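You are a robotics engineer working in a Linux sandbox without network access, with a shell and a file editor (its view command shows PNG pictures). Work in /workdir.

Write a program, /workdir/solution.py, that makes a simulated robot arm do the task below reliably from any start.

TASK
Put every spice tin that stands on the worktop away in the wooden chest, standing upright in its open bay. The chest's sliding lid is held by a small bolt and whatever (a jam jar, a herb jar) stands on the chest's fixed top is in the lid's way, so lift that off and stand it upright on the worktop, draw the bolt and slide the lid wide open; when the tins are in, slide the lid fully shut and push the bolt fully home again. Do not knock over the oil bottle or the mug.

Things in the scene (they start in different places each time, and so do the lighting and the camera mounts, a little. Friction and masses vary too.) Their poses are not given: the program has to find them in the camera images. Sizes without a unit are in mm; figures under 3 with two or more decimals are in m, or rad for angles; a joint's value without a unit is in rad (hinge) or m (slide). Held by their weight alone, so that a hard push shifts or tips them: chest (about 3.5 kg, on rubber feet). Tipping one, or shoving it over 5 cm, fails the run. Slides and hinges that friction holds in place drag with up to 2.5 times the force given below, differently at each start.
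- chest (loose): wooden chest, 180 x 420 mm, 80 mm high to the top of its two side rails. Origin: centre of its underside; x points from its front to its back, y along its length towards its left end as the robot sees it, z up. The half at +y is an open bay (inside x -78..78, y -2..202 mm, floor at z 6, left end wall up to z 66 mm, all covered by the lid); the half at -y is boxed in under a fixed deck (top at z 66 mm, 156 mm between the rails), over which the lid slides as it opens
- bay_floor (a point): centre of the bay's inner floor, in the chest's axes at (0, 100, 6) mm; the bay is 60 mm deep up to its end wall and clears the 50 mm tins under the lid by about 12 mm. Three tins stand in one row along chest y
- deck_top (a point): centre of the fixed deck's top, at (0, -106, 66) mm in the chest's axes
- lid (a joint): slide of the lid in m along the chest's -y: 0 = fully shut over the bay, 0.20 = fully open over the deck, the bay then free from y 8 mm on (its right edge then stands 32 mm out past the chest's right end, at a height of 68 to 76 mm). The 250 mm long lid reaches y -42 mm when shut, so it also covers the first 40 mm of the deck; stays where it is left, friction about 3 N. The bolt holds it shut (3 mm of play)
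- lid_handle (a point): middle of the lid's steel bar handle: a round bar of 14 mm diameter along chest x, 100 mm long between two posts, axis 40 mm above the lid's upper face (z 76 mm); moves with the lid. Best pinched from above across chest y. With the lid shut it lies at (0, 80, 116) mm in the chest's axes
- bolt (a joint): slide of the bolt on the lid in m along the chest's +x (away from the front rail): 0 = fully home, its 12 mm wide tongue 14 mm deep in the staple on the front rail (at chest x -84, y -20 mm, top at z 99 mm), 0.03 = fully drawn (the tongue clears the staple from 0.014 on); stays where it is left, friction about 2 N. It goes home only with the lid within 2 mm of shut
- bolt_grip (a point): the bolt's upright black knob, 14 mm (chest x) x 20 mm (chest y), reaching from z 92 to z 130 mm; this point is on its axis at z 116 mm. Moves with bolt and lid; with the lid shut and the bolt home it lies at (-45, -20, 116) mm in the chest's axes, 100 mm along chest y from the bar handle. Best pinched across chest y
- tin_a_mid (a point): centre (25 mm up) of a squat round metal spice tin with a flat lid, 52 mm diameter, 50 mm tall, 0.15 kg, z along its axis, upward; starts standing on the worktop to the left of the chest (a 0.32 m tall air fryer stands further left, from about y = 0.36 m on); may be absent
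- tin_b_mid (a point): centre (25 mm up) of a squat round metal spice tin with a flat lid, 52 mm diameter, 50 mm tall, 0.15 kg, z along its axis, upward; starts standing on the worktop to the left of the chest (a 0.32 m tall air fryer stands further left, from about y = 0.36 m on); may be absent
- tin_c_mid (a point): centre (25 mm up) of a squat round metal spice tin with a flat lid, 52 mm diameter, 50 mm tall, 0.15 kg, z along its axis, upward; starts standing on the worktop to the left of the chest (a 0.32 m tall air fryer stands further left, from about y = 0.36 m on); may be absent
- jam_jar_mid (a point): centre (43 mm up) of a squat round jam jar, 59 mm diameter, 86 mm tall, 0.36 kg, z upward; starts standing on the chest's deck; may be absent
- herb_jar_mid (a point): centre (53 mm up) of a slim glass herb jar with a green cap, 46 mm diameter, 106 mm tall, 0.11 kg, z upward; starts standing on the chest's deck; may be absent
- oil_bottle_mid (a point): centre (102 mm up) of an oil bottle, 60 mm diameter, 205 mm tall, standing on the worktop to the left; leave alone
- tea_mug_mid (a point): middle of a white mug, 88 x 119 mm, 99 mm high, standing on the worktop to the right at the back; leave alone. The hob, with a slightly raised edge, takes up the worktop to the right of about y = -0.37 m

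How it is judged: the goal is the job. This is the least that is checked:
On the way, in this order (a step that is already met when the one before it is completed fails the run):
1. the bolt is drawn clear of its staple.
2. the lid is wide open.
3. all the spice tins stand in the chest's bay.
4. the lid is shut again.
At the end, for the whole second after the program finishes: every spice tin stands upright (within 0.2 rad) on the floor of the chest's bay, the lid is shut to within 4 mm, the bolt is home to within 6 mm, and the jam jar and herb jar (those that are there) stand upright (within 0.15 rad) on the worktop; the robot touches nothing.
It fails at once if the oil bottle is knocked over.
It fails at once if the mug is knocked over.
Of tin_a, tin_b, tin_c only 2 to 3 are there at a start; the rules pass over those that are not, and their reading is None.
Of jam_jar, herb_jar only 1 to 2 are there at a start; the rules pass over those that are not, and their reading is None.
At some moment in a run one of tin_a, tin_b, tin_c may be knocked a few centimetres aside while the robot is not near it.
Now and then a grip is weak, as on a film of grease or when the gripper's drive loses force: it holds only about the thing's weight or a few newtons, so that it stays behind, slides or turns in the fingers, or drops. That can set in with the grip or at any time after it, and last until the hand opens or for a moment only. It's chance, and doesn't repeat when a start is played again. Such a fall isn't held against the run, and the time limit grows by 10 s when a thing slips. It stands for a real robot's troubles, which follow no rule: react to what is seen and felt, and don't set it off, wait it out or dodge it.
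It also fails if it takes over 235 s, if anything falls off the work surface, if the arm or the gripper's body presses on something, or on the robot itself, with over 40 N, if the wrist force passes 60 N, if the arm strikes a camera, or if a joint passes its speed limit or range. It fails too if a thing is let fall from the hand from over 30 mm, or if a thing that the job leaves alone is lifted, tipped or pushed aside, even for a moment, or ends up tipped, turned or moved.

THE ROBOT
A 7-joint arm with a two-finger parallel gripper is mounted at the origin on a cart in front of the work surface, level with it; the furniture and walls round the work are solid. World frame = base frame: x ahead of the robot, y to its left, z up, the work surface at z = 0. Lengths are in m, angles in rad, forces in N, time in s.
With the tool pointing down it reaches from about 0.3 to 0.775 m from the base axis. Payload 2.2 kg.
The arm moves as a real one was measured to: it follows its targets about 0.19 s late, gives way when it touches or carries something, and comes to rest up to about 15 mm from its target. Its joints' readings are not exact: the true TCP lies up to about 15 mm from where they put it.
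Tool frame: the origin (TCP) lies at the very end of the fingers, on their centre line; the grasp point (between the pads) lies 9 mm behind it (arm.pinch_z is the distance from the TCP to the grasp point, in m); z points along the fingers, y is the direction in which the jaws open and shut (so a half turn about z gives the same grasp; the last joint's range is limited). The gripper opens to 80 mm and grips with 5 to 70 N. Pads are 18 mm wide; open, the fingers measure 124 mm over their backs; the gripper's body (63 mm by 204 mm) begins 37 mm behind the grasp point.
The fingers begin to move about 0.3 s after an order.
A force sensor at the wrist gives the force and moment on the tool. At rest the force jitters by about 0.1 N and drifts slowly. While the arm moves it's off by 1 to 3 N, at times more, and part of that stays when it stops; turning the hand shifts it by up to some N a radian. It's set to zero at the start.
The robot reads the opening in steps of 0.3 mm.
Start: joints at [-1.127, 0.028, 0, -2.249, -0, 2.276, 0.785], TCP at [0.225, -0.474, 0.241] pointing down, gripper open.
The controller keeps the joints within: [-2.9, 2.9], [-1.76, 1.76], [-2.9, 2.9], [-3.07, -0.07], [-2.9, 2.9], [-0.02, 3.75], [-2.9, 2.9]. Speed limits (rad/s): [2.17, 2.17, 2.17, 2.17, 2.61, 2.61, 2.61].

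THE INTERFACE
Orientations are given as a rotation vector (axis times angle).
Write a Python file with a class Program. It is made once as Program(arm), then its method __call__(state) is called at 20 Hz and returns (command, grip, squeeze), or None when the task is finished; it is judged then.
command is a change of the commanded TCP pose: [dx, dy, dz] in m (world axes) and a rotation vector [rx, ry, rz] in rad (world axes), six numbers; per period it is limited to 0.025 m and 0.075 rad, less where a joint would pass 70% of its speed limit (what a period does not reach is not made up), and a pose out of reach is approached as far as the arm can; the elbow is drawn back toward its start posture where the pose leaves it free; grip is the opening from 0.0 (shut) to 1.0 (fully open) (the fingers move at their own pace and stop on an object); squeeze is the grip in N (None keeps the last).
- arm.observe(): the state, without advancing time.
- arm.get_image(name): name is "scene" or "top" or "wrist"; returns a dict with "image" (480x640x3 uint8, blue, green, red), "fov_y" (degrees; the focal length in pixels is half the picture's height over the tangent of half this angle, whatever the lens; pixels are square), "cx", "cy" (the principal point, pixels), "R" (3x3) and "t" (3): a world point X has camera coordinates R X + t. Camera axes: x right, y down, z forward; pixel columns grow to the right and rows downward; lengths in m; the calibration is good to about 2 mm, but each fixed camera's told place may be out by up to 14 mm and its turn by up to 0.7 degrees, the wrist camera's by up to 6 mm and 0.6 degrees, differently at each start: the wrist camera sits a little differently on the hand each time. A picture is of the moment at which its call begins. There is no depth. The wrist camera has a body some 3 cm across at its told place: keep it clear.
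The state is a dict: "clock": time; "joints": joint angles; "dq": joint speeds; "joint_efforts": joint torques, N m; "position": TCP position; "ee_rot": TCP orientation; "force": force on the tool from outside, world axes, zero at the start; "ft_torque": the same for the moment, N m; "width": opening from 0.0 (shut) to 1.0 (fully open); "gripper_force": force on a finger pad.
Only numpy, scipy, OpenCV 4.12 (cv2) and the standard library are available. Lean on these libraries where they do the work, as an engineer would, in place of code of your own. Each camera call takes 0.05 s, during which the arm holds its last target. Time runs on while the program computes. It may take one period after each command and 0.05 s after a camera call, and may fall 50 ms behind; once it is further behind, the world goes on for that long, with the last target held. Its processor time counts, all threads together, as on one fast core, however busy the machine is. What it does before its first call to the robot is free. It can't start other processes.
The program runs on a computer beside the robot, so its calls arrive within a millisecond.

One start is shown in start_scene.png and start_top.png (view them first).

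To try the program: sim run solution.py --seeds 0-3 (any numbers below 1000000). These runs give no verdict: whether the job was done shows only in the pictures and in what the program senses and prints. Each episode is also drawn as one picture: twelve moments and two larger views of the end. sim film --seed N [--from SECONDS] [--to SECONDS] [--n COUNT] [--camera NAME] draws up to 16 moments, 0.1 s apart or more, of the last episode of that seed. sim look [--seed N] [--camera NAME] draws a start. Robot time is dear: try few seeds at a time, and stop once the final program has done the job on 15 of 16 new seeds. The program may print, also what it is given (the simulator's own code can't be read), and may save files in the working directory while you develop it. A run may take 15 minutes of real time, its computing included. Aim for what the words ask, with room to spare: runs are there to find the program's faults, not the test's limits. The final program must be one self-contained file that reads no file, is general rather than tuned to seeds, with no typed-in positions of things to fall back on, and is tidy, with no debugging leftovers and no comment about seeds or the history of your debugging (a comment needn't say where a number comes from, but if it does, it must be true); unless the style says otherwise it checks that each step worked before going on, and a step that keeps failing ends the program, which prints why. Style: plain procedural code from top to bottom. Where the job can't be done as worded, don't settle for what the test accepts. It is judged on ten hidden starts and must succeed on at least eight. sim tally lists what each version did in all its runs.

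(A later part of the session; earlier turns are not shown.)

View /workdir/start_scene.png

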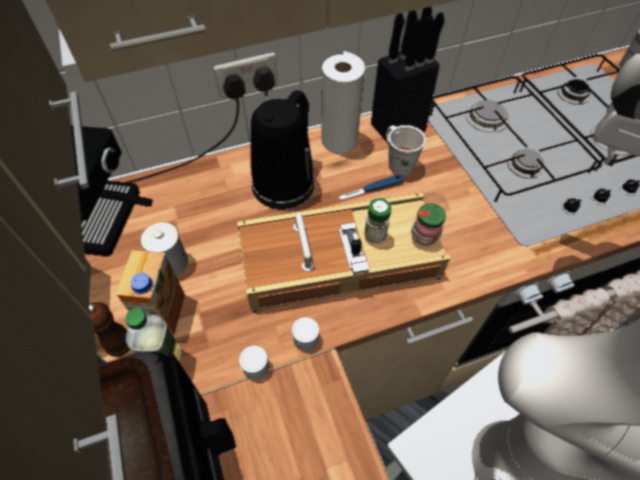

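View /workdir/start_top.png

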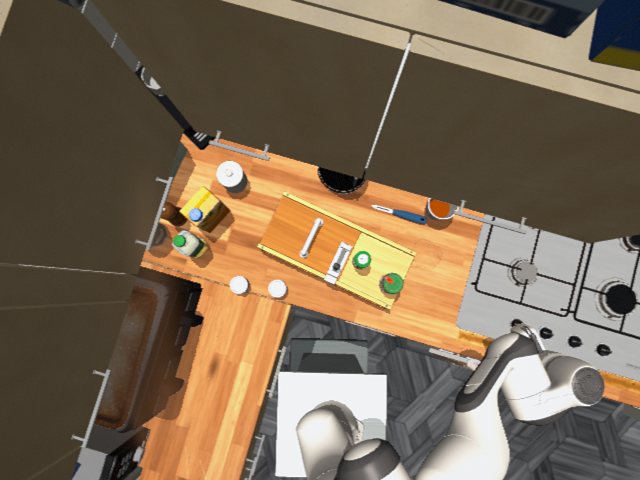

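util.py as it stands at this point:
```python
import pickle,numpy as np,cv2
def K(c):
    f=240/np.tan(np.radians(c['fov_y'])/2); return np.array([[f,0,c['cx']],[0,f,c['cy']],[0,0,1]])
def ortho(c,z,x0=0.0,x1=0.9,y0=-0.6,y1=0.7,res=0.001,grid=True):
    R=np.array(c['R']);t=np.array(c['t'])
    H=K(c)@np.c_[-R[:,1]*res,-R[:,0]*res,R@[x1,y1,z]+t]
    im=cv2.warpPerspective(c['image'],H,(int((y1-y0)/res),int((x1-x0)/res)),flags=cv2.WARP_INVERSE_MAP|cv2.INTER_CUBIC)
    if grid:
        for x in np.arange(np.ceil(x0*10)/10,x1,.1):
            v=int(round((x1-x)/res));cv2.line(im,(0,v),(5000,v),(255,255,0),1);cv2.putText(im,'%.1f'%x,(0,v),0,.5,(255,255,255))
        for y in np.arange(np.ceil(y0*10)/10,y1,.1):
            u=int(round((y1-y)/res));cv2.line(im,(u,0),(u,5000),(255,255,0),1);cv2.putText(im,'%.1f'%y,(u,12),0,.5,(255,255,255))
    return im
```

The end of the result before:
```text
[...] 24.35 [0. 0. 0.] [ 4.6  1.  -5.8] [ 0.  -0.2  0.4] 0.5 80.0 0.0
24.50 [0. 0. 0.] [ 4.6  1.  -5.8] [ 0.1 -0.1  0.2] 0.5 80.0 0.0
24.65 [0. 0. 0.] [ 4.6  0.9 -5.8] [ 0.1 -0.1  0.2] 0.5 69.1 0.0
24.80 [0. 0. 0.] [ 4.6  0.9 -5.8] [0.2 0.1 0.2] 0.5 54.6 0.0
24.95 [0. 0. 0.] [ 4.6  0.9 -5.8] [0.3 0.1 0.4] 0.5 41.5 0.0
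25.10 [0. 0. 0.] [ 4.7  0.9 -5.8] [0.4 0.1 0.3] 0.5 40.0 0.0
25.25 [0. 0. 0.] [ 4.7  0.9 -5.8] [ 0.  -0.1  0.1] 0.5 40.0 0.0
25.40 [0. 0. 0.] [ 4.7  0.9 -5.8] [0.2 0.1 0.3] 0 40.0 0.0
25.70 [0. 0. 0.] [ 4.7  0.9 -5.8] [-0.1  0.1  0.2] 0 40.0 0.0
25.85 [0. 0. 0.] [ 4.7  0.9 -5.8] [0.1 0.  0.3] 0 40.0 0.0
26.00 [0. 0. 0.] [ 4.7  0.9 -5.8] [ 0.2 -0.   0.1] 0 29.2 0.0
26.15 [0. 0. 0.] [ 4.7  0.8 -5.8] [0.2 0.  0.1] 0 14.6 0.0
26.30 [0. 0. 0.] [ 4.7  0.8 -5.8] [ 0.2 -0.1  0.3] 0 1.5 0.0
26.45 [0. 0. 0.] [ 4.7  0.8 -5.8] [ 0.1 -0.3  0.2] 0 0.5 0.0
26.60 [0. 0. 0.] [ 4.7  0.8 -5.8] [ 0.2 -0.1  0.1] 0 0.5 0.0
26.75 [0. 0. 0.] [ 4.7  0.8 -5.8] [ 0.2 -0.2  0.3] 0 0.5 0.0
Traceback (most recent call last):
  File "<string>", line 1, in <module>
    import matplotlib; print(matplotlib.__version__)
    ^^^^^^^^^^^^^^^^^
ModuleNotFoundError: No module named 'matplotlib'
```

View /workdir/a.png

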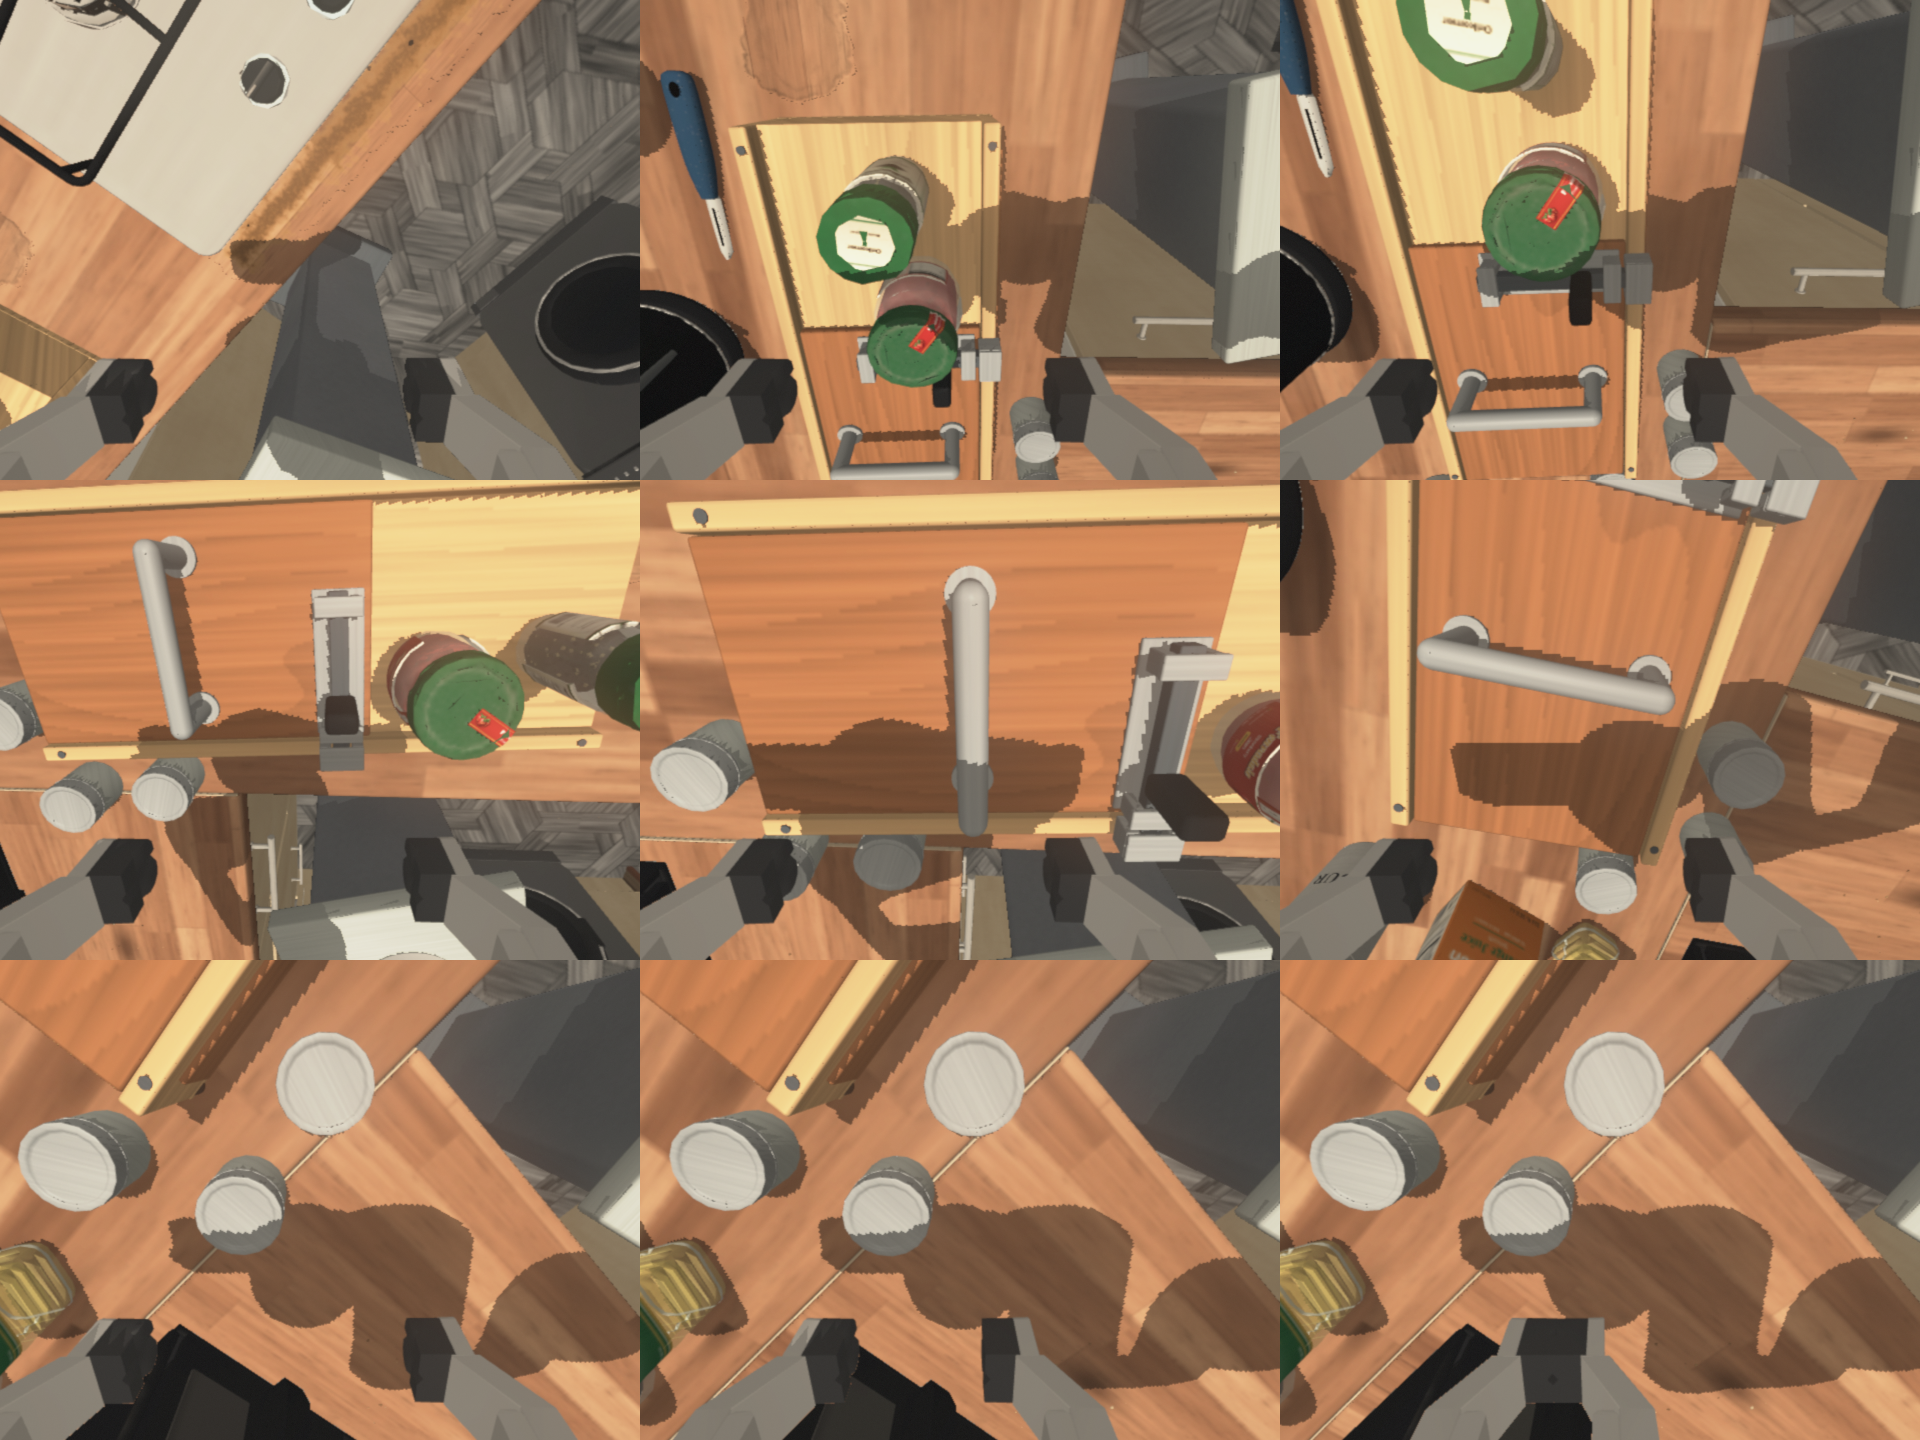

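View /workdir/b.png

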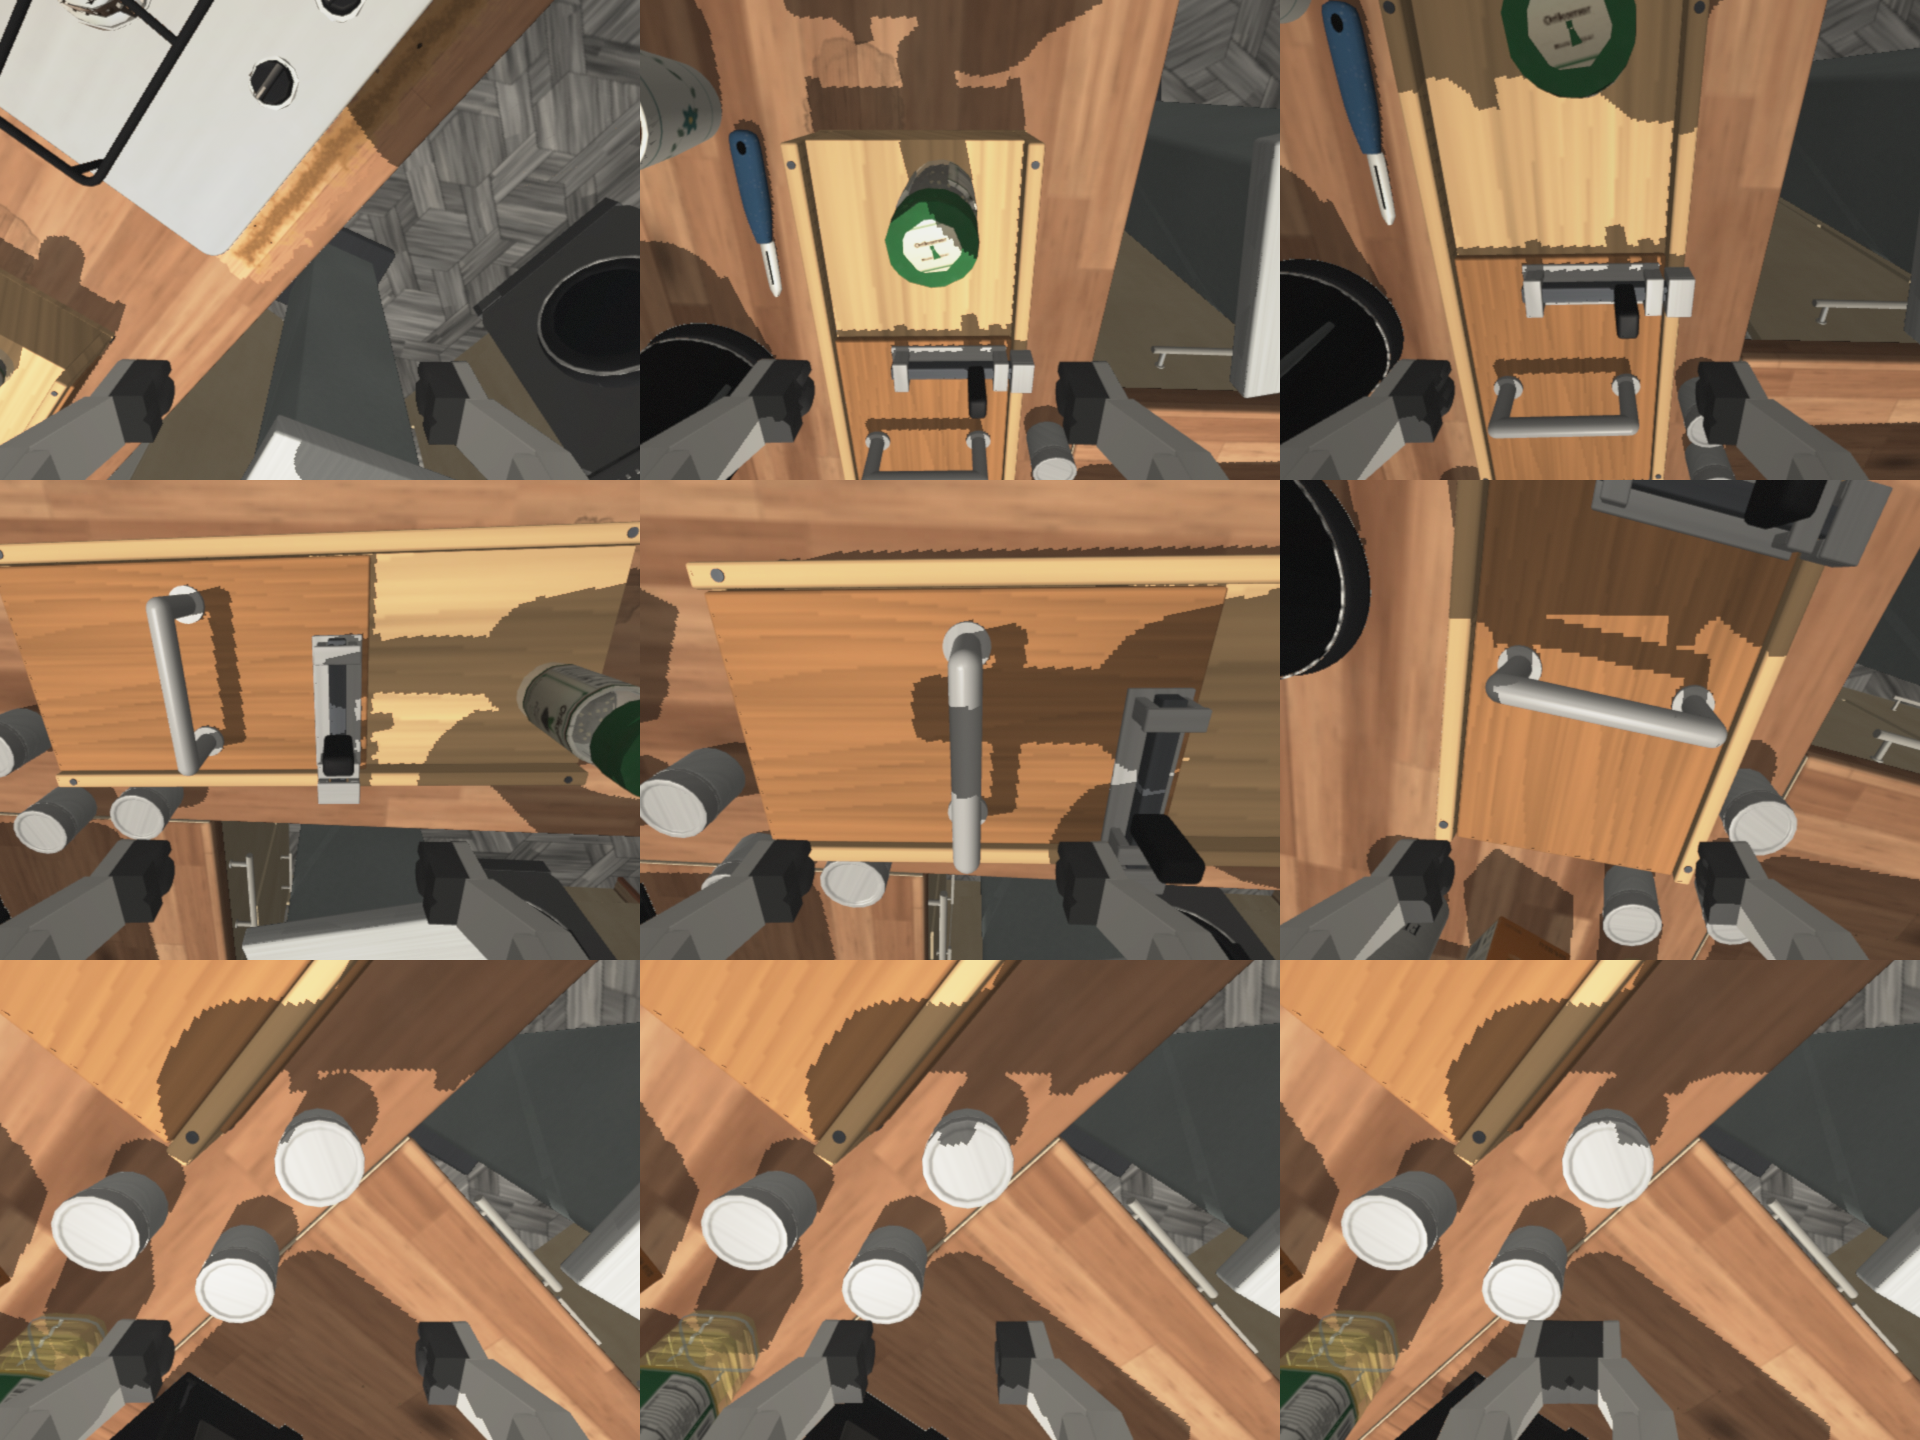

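```bash
cd /workdir; cat > t1.py <<'E'
from util import *
from scipy.spatial.transform import Rotation as Ro
rows=[]
ds=[pickle.load(open(f'data/s{i}.pkl','rb')) for i in range(1,9)]
for d in ds:
    c=d['wrist'];s=d['state'];R=Ro.from_rotvec(s['ee_rot']).as_matrix()
    im=cv2.resize(c['image'],None,fx=4,fy=4,interpolation=cv2.INTER_CUBIC);im=cv2.convertScaleAbs(im,alpha=1.6)
    for y in(-.04,.04):
        for x in(-.009,.009):
            for z in(0,-.018):
                u=K(c)@(c['R']@(s['position']+R@[x,y,z])+c['t']);u=u[:2]/u[2]*4+1.5
                cv2.circle(im,tuple(u.astype(int)),3,(0,255,0) if z==0 else (0,0,255),-1)
    rows.append(np.hstack([im[1320:1840,300:760],im[1320:1840,1560:2020]]))
cv2.imwrite('a.png',np.vstack([np.hstack(rows[i*2:i*2+2]) for i in range(4)]))
log,pics,c=pickle.load(open('data/ex_5117.pkl','rb'))
log,pics2,c=pickle.load(open('data/ex_4903.pkl','rb'))
rows=[]
for p in (pics[1],pics[3],pics[6],pics2[5]):
    o=p['wrist']['image'];h=cv2.cvtColor(o,cv2.COLOR_BGR2HSV)
    rows.append(np.hstack([o,cv2.applyColorMap(np.clip(h[...,0].astype(int)*6,0,255).astype('u1'),cv2.COLORMAP_JET),cv2.applyColorMap(h[...,1],cv2.COLORMAP_JET)]))
cv2.imwrite('b.png',np.vstack(rows))
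E
python3 t1.py
```

View /workdir/a.png

View /workdir/b.png

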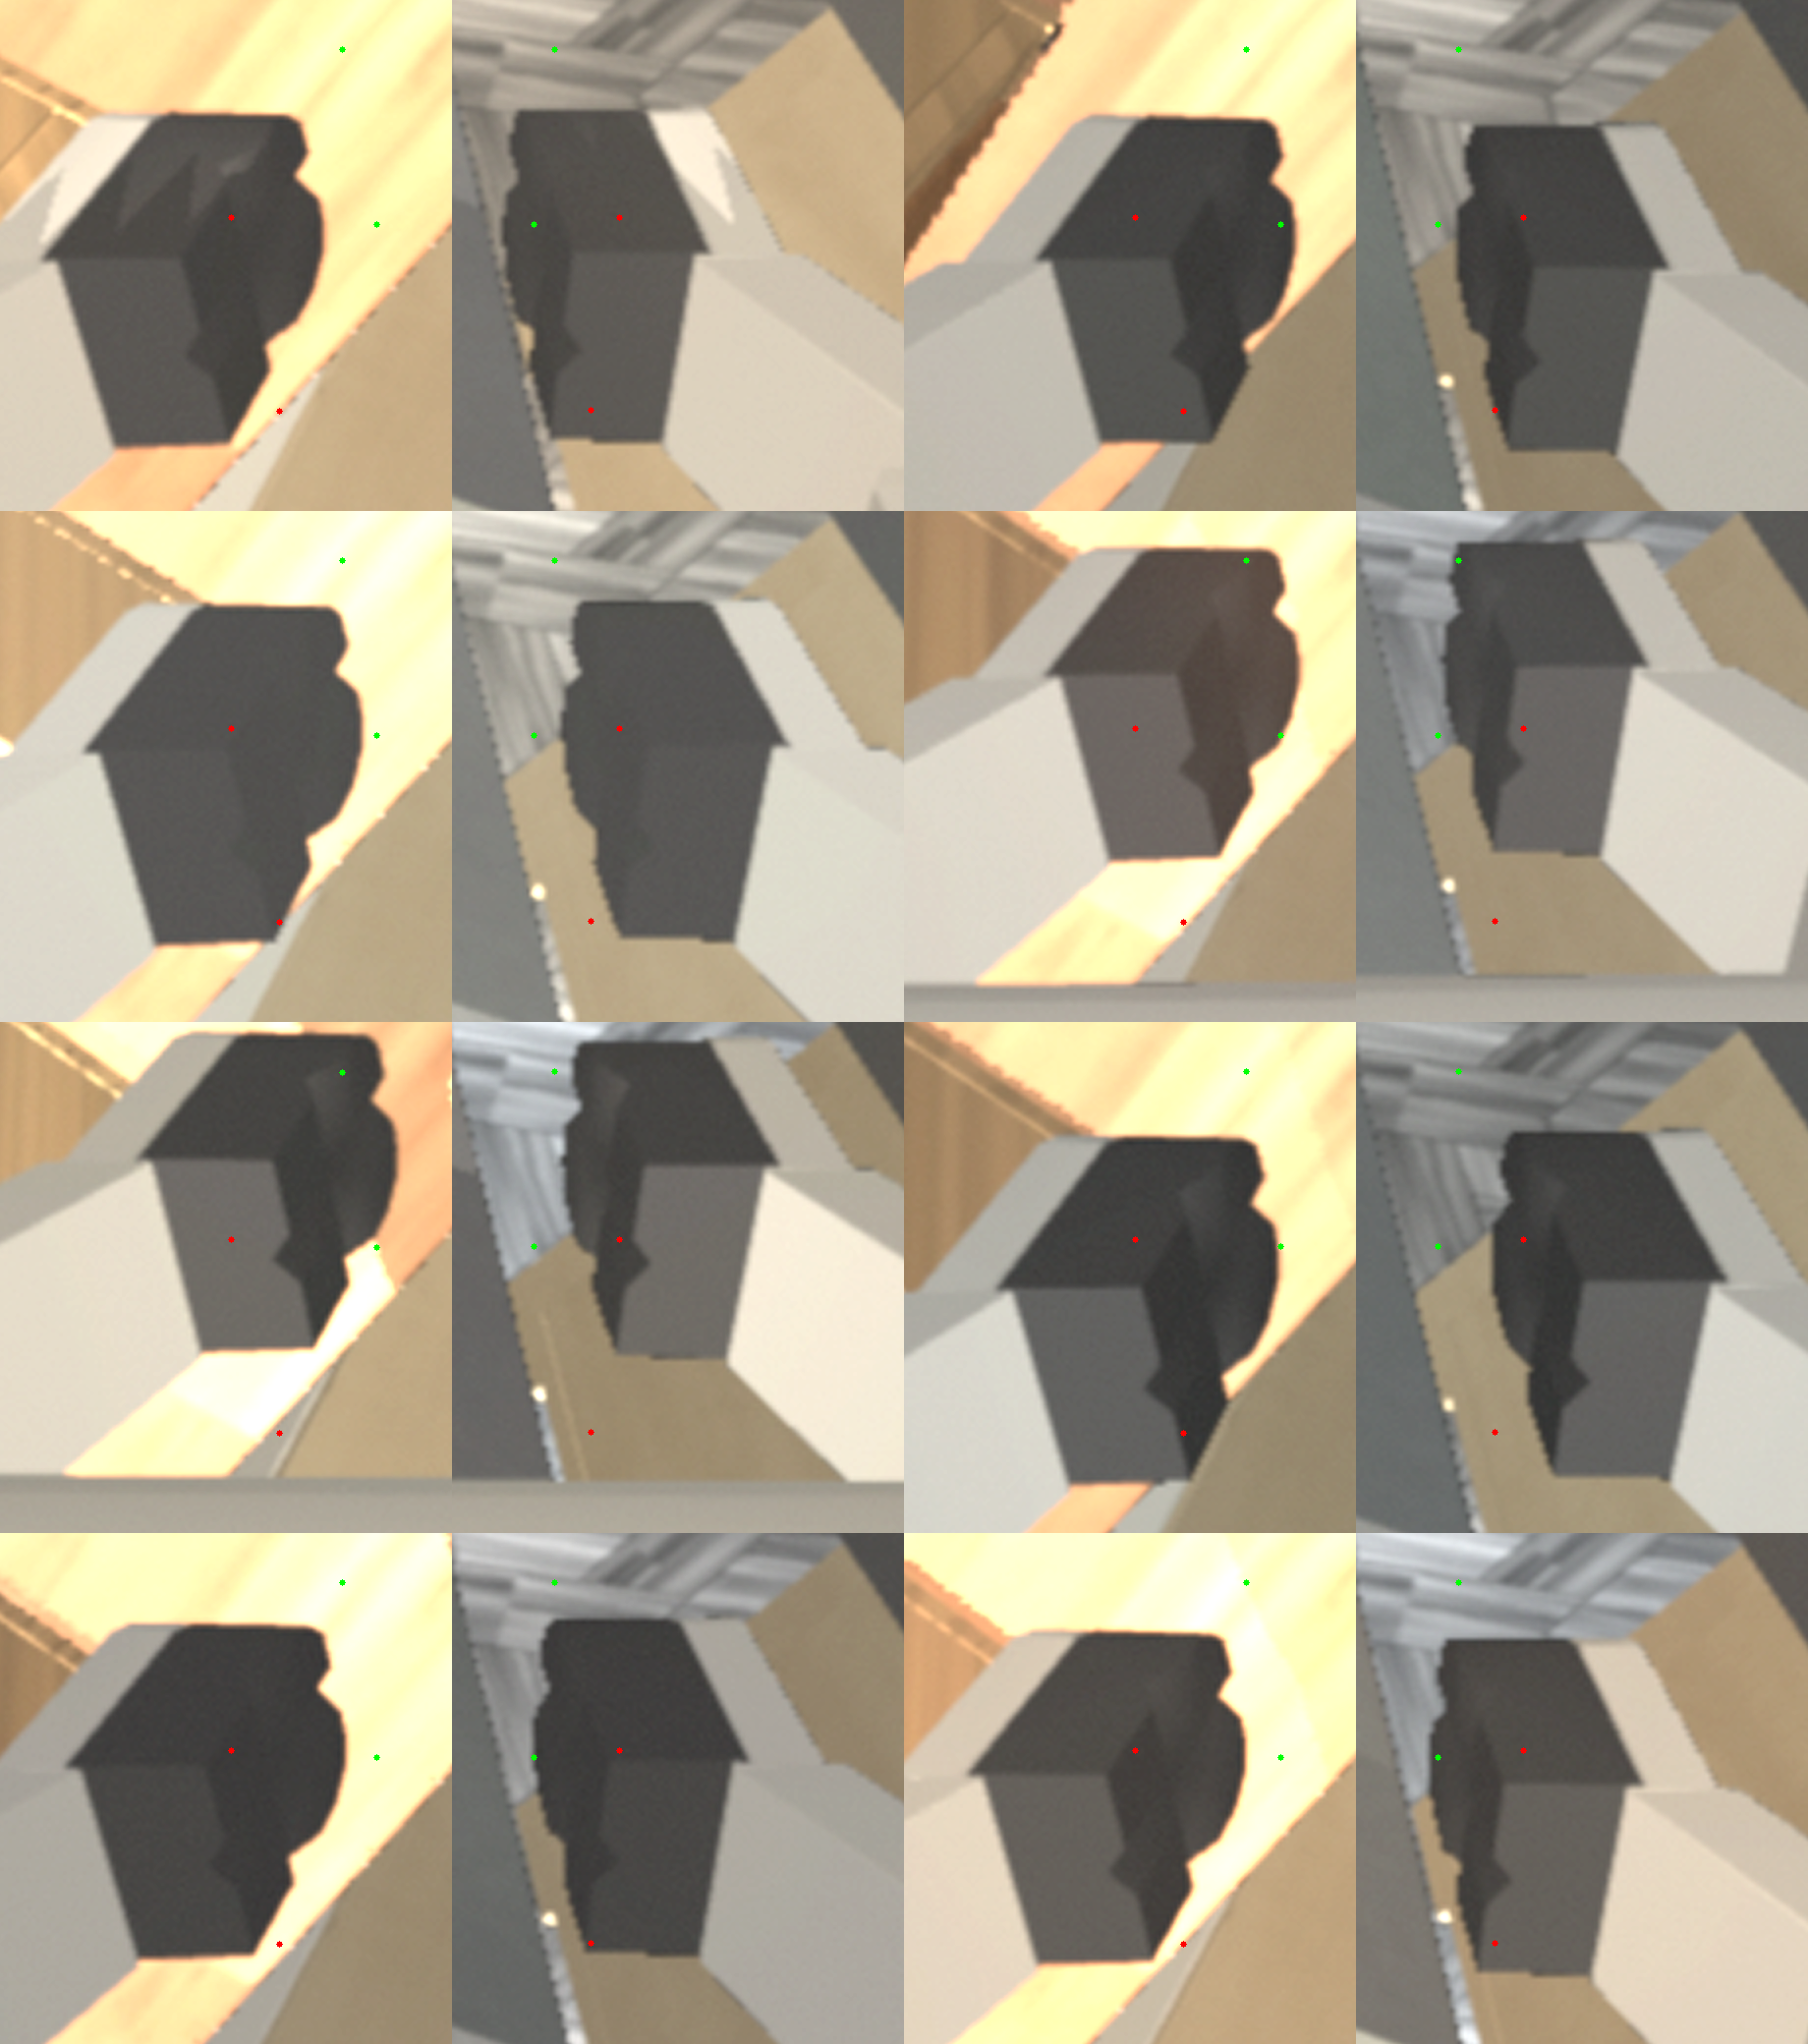

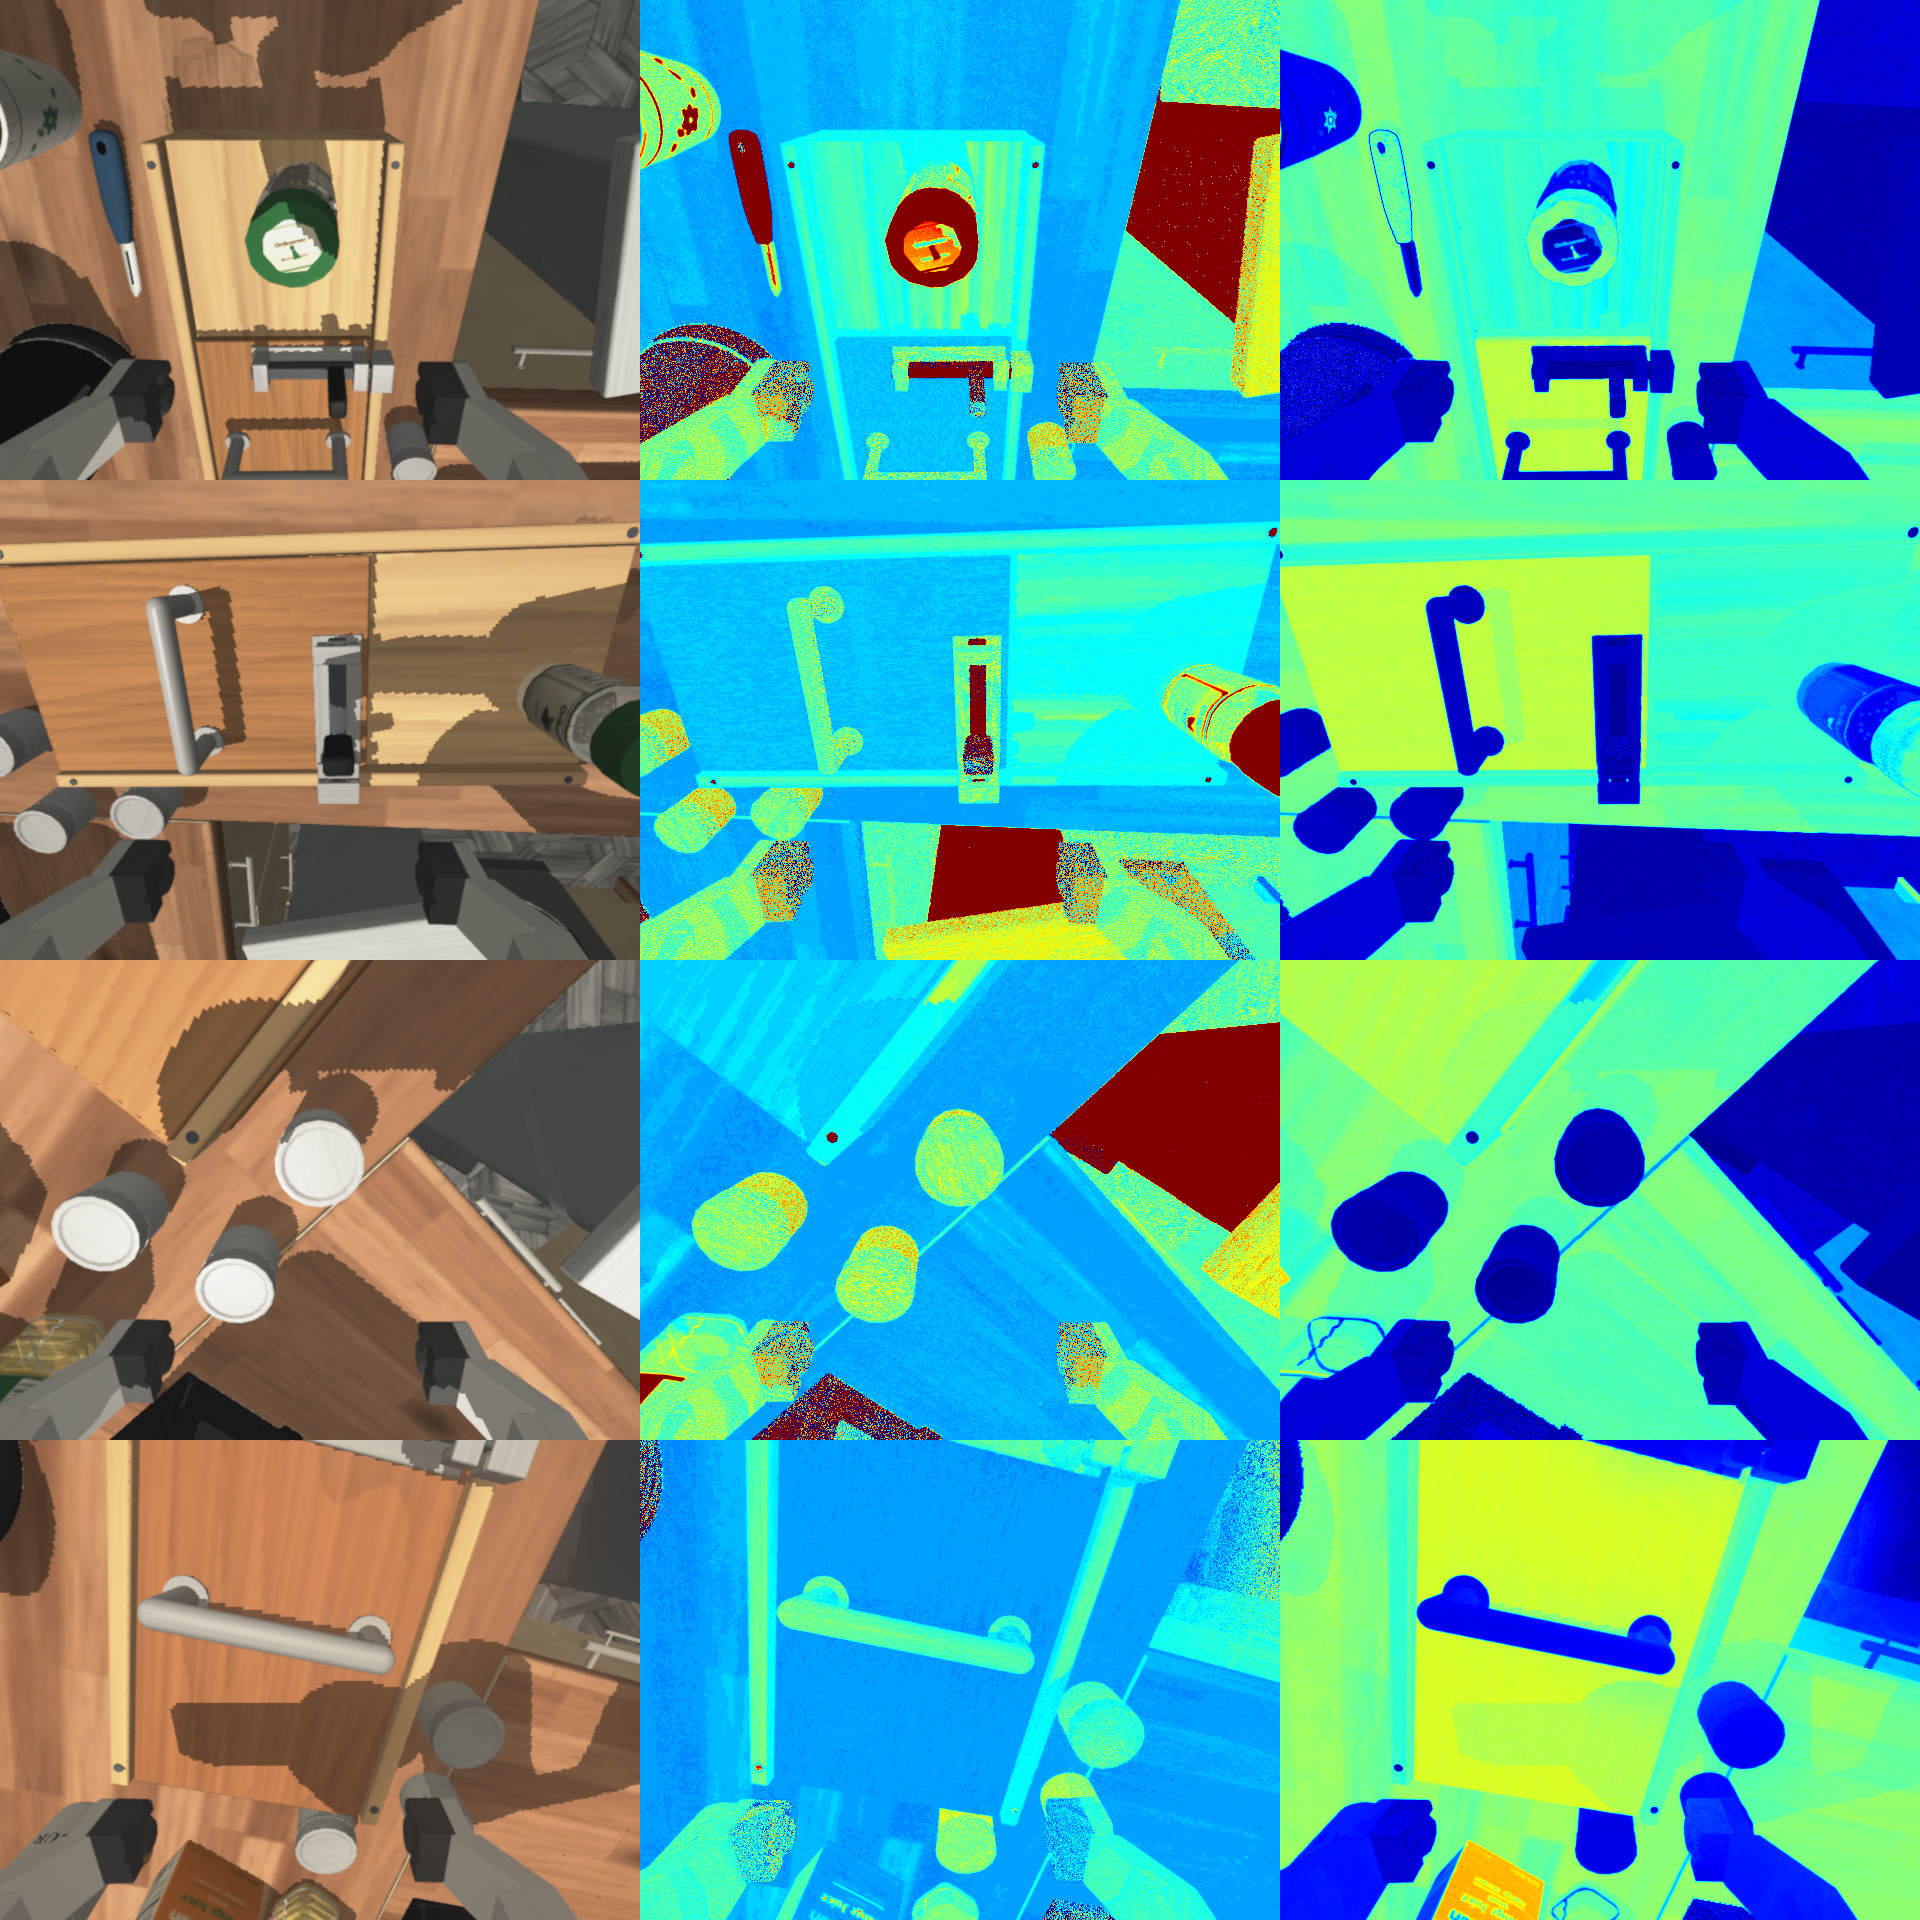

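```bash
cd /workdir; cat > vis.py <<'E'
import cv2,numpy as np
from scipy.spatial.transform import Rotation
from scipy.optimize import least_squares
from util import K
from types import SimpleNamespace as NS
def view(c):
    im=c['image'];b,g,r=cv2.split(cv2.GaussianBlur(im.astype(np.float32),(3,3),0))
    hi=np.maximum(np.maximum(r,g),b)
    return NS(K=K(c),R=c['R'],t=c['t'],im=im,dark=-np.log(hi+5),grey=-(r-b)/(hi+5),pale=np.clip((g-b)/np.maximum(r-b,.25*hi+1),0,.8))
def project(v,X):
    u=(X@v.R.T+v.t)@v.K.T;return u[...,:2]/u[...,2:]
def search(img,p,n,reach,step):
    s=np.arange(-reach-1,reach+2,dtype=np.float32)
    q=(p[:,None]+s[:,None]*n[:,None]).astype(np.float32)
    pr=cv2.remap(img,q,None,cv2.INTER_LINEAR,borderMode=cv2.BORDER_REPLICATE)
    g=pr[:,:-2]-pr[:,2:];k=np.clip(g.argmax(1),1,g.shape[1]-2);i=np.arange(len(p))
    a,b,c=g[i,k-1],g[i,k],g[i,k+1]
    off=k-reach+np.clip(.5*(a-c)/np.minimum(a-2*b+c,-1e-6),-1,1)
    return p+off[:,None]*n,b>step
E
cat > t2.py <<'E'
from vis import *
import pickle
np.set_printoptions(precision=2,suppress=True,linewidth=200)
def segs(w,g):
    ya,yb,yc,zb,hx=g;o=[]
    for s in(1,-1):
        e=[((8.8,2,0),(8.8,8,0)),((8.8,ya,-2),(hx,yb,zb+2)),((7,yc,zb),(-7,yc,zb)),((-hx,8,zb),(-hx,3,zb))]
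        for a,b in e:
            a,b=[np.array([p[0],s*(p[1]+w*40),p[2]])/1e3 for p in(a,b)]
            o.append((a,b) if s>0 else (b,a))
    o=np.array(o);f=np.linspace(0,1,8)[:,None,None]
    return (o[:,0]+f*(o[:,1]-o[:,0])).reshape(-1,3),np.tile(o[:,1]-o[:,0],(8,1))
def pr(d,v,x,g):
    s=d['state'];R=Rotation.from_rotvec(s['ee_rot']).as_matrix()
    P,T=segs(s['width'],g);Q=Rotation.from_euler('z',x[3]/100).as_matrix()
    w=NS(K=v.K,R=Q@v.R,t=Q@v.t+x[:3]/1e3)
    p=project(w,P@R.T+s['position']);t=project(w,(P+.01*T)@R.T+s['position'])-p;t/=np.linalg.norm(t,axis=1)[:,None]
    return p,np.c_[t[:,1],-t[:,0]]
out=[]
for f in('ex_4903','ex_5117'):
    log,pics,c=pickle.load(open(f'data/{f}.pkl','rb'))
    ds=[pics[i] for i in(0,6,7,8)];vs=[view(d['wrist']) for d in ds]
    x=np.array([-3 if f[3]=='4' else 2,5,2,0,10,10.5,9.5,-18,8.8])
    for reach in(8,5,3,3):
        m=[]
        for d,v in zip(ds,vs):
            p,n=pr(d,v,x,x[4:]);m.append((n,)+search(v.dark,p,n,reach,.15))
        r=least_squares(lambda x:np.concatenate([((pr(d,v,x,x[4:])[0]-q)*n).sum(1)[ok] for d,v,(n,q,ok) in zip(ds,vs,m)]),x,loss='cauchy',f_scale=.5);x=r.x
    print(x,np.median(abs(r.fun)),len(r.fun))
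    # screws -> plan views
    for i,scr in ((3,None),(4,None),(1,None)):
        v=view(pics[i]['wrist']);Q=Rotation.from_euler('z',x[3]/100).as_matrix();R=Q@v.R;t=Q@v.t+x[:3]/1e3
        Rz=Rotation.from_euler('z',c[2]).as_matrix();res=.0005
        H=v.K@np.c_[-R@Rz[:,1]*res,-R@Rz[:,0]*res,R@(c[1]+Rz@[.12,.24,.08])+t]
        out.append(cv2.warpPerspective(v.im,H,(960,480),flags=cv2.WARP_INVERSE_MAP|cv2.INTER_CUBIC))
cv2.imwrite('a.png',np.hstack([np.vstack(out[:3]),np.vstack(out[3:])]))
E
python3 t2.py
```

View /workdir/a.png

```text
[ -3.3    3.09  -5.11  -0.3    8.75   9.04   7.59 -14.45   8.27] 0.07396538032757424 226
[  1.71   4.75  -2.72   0.75   8.8    9.01   7.61 -14.47   8.33] 0.10706782080233009 213
```

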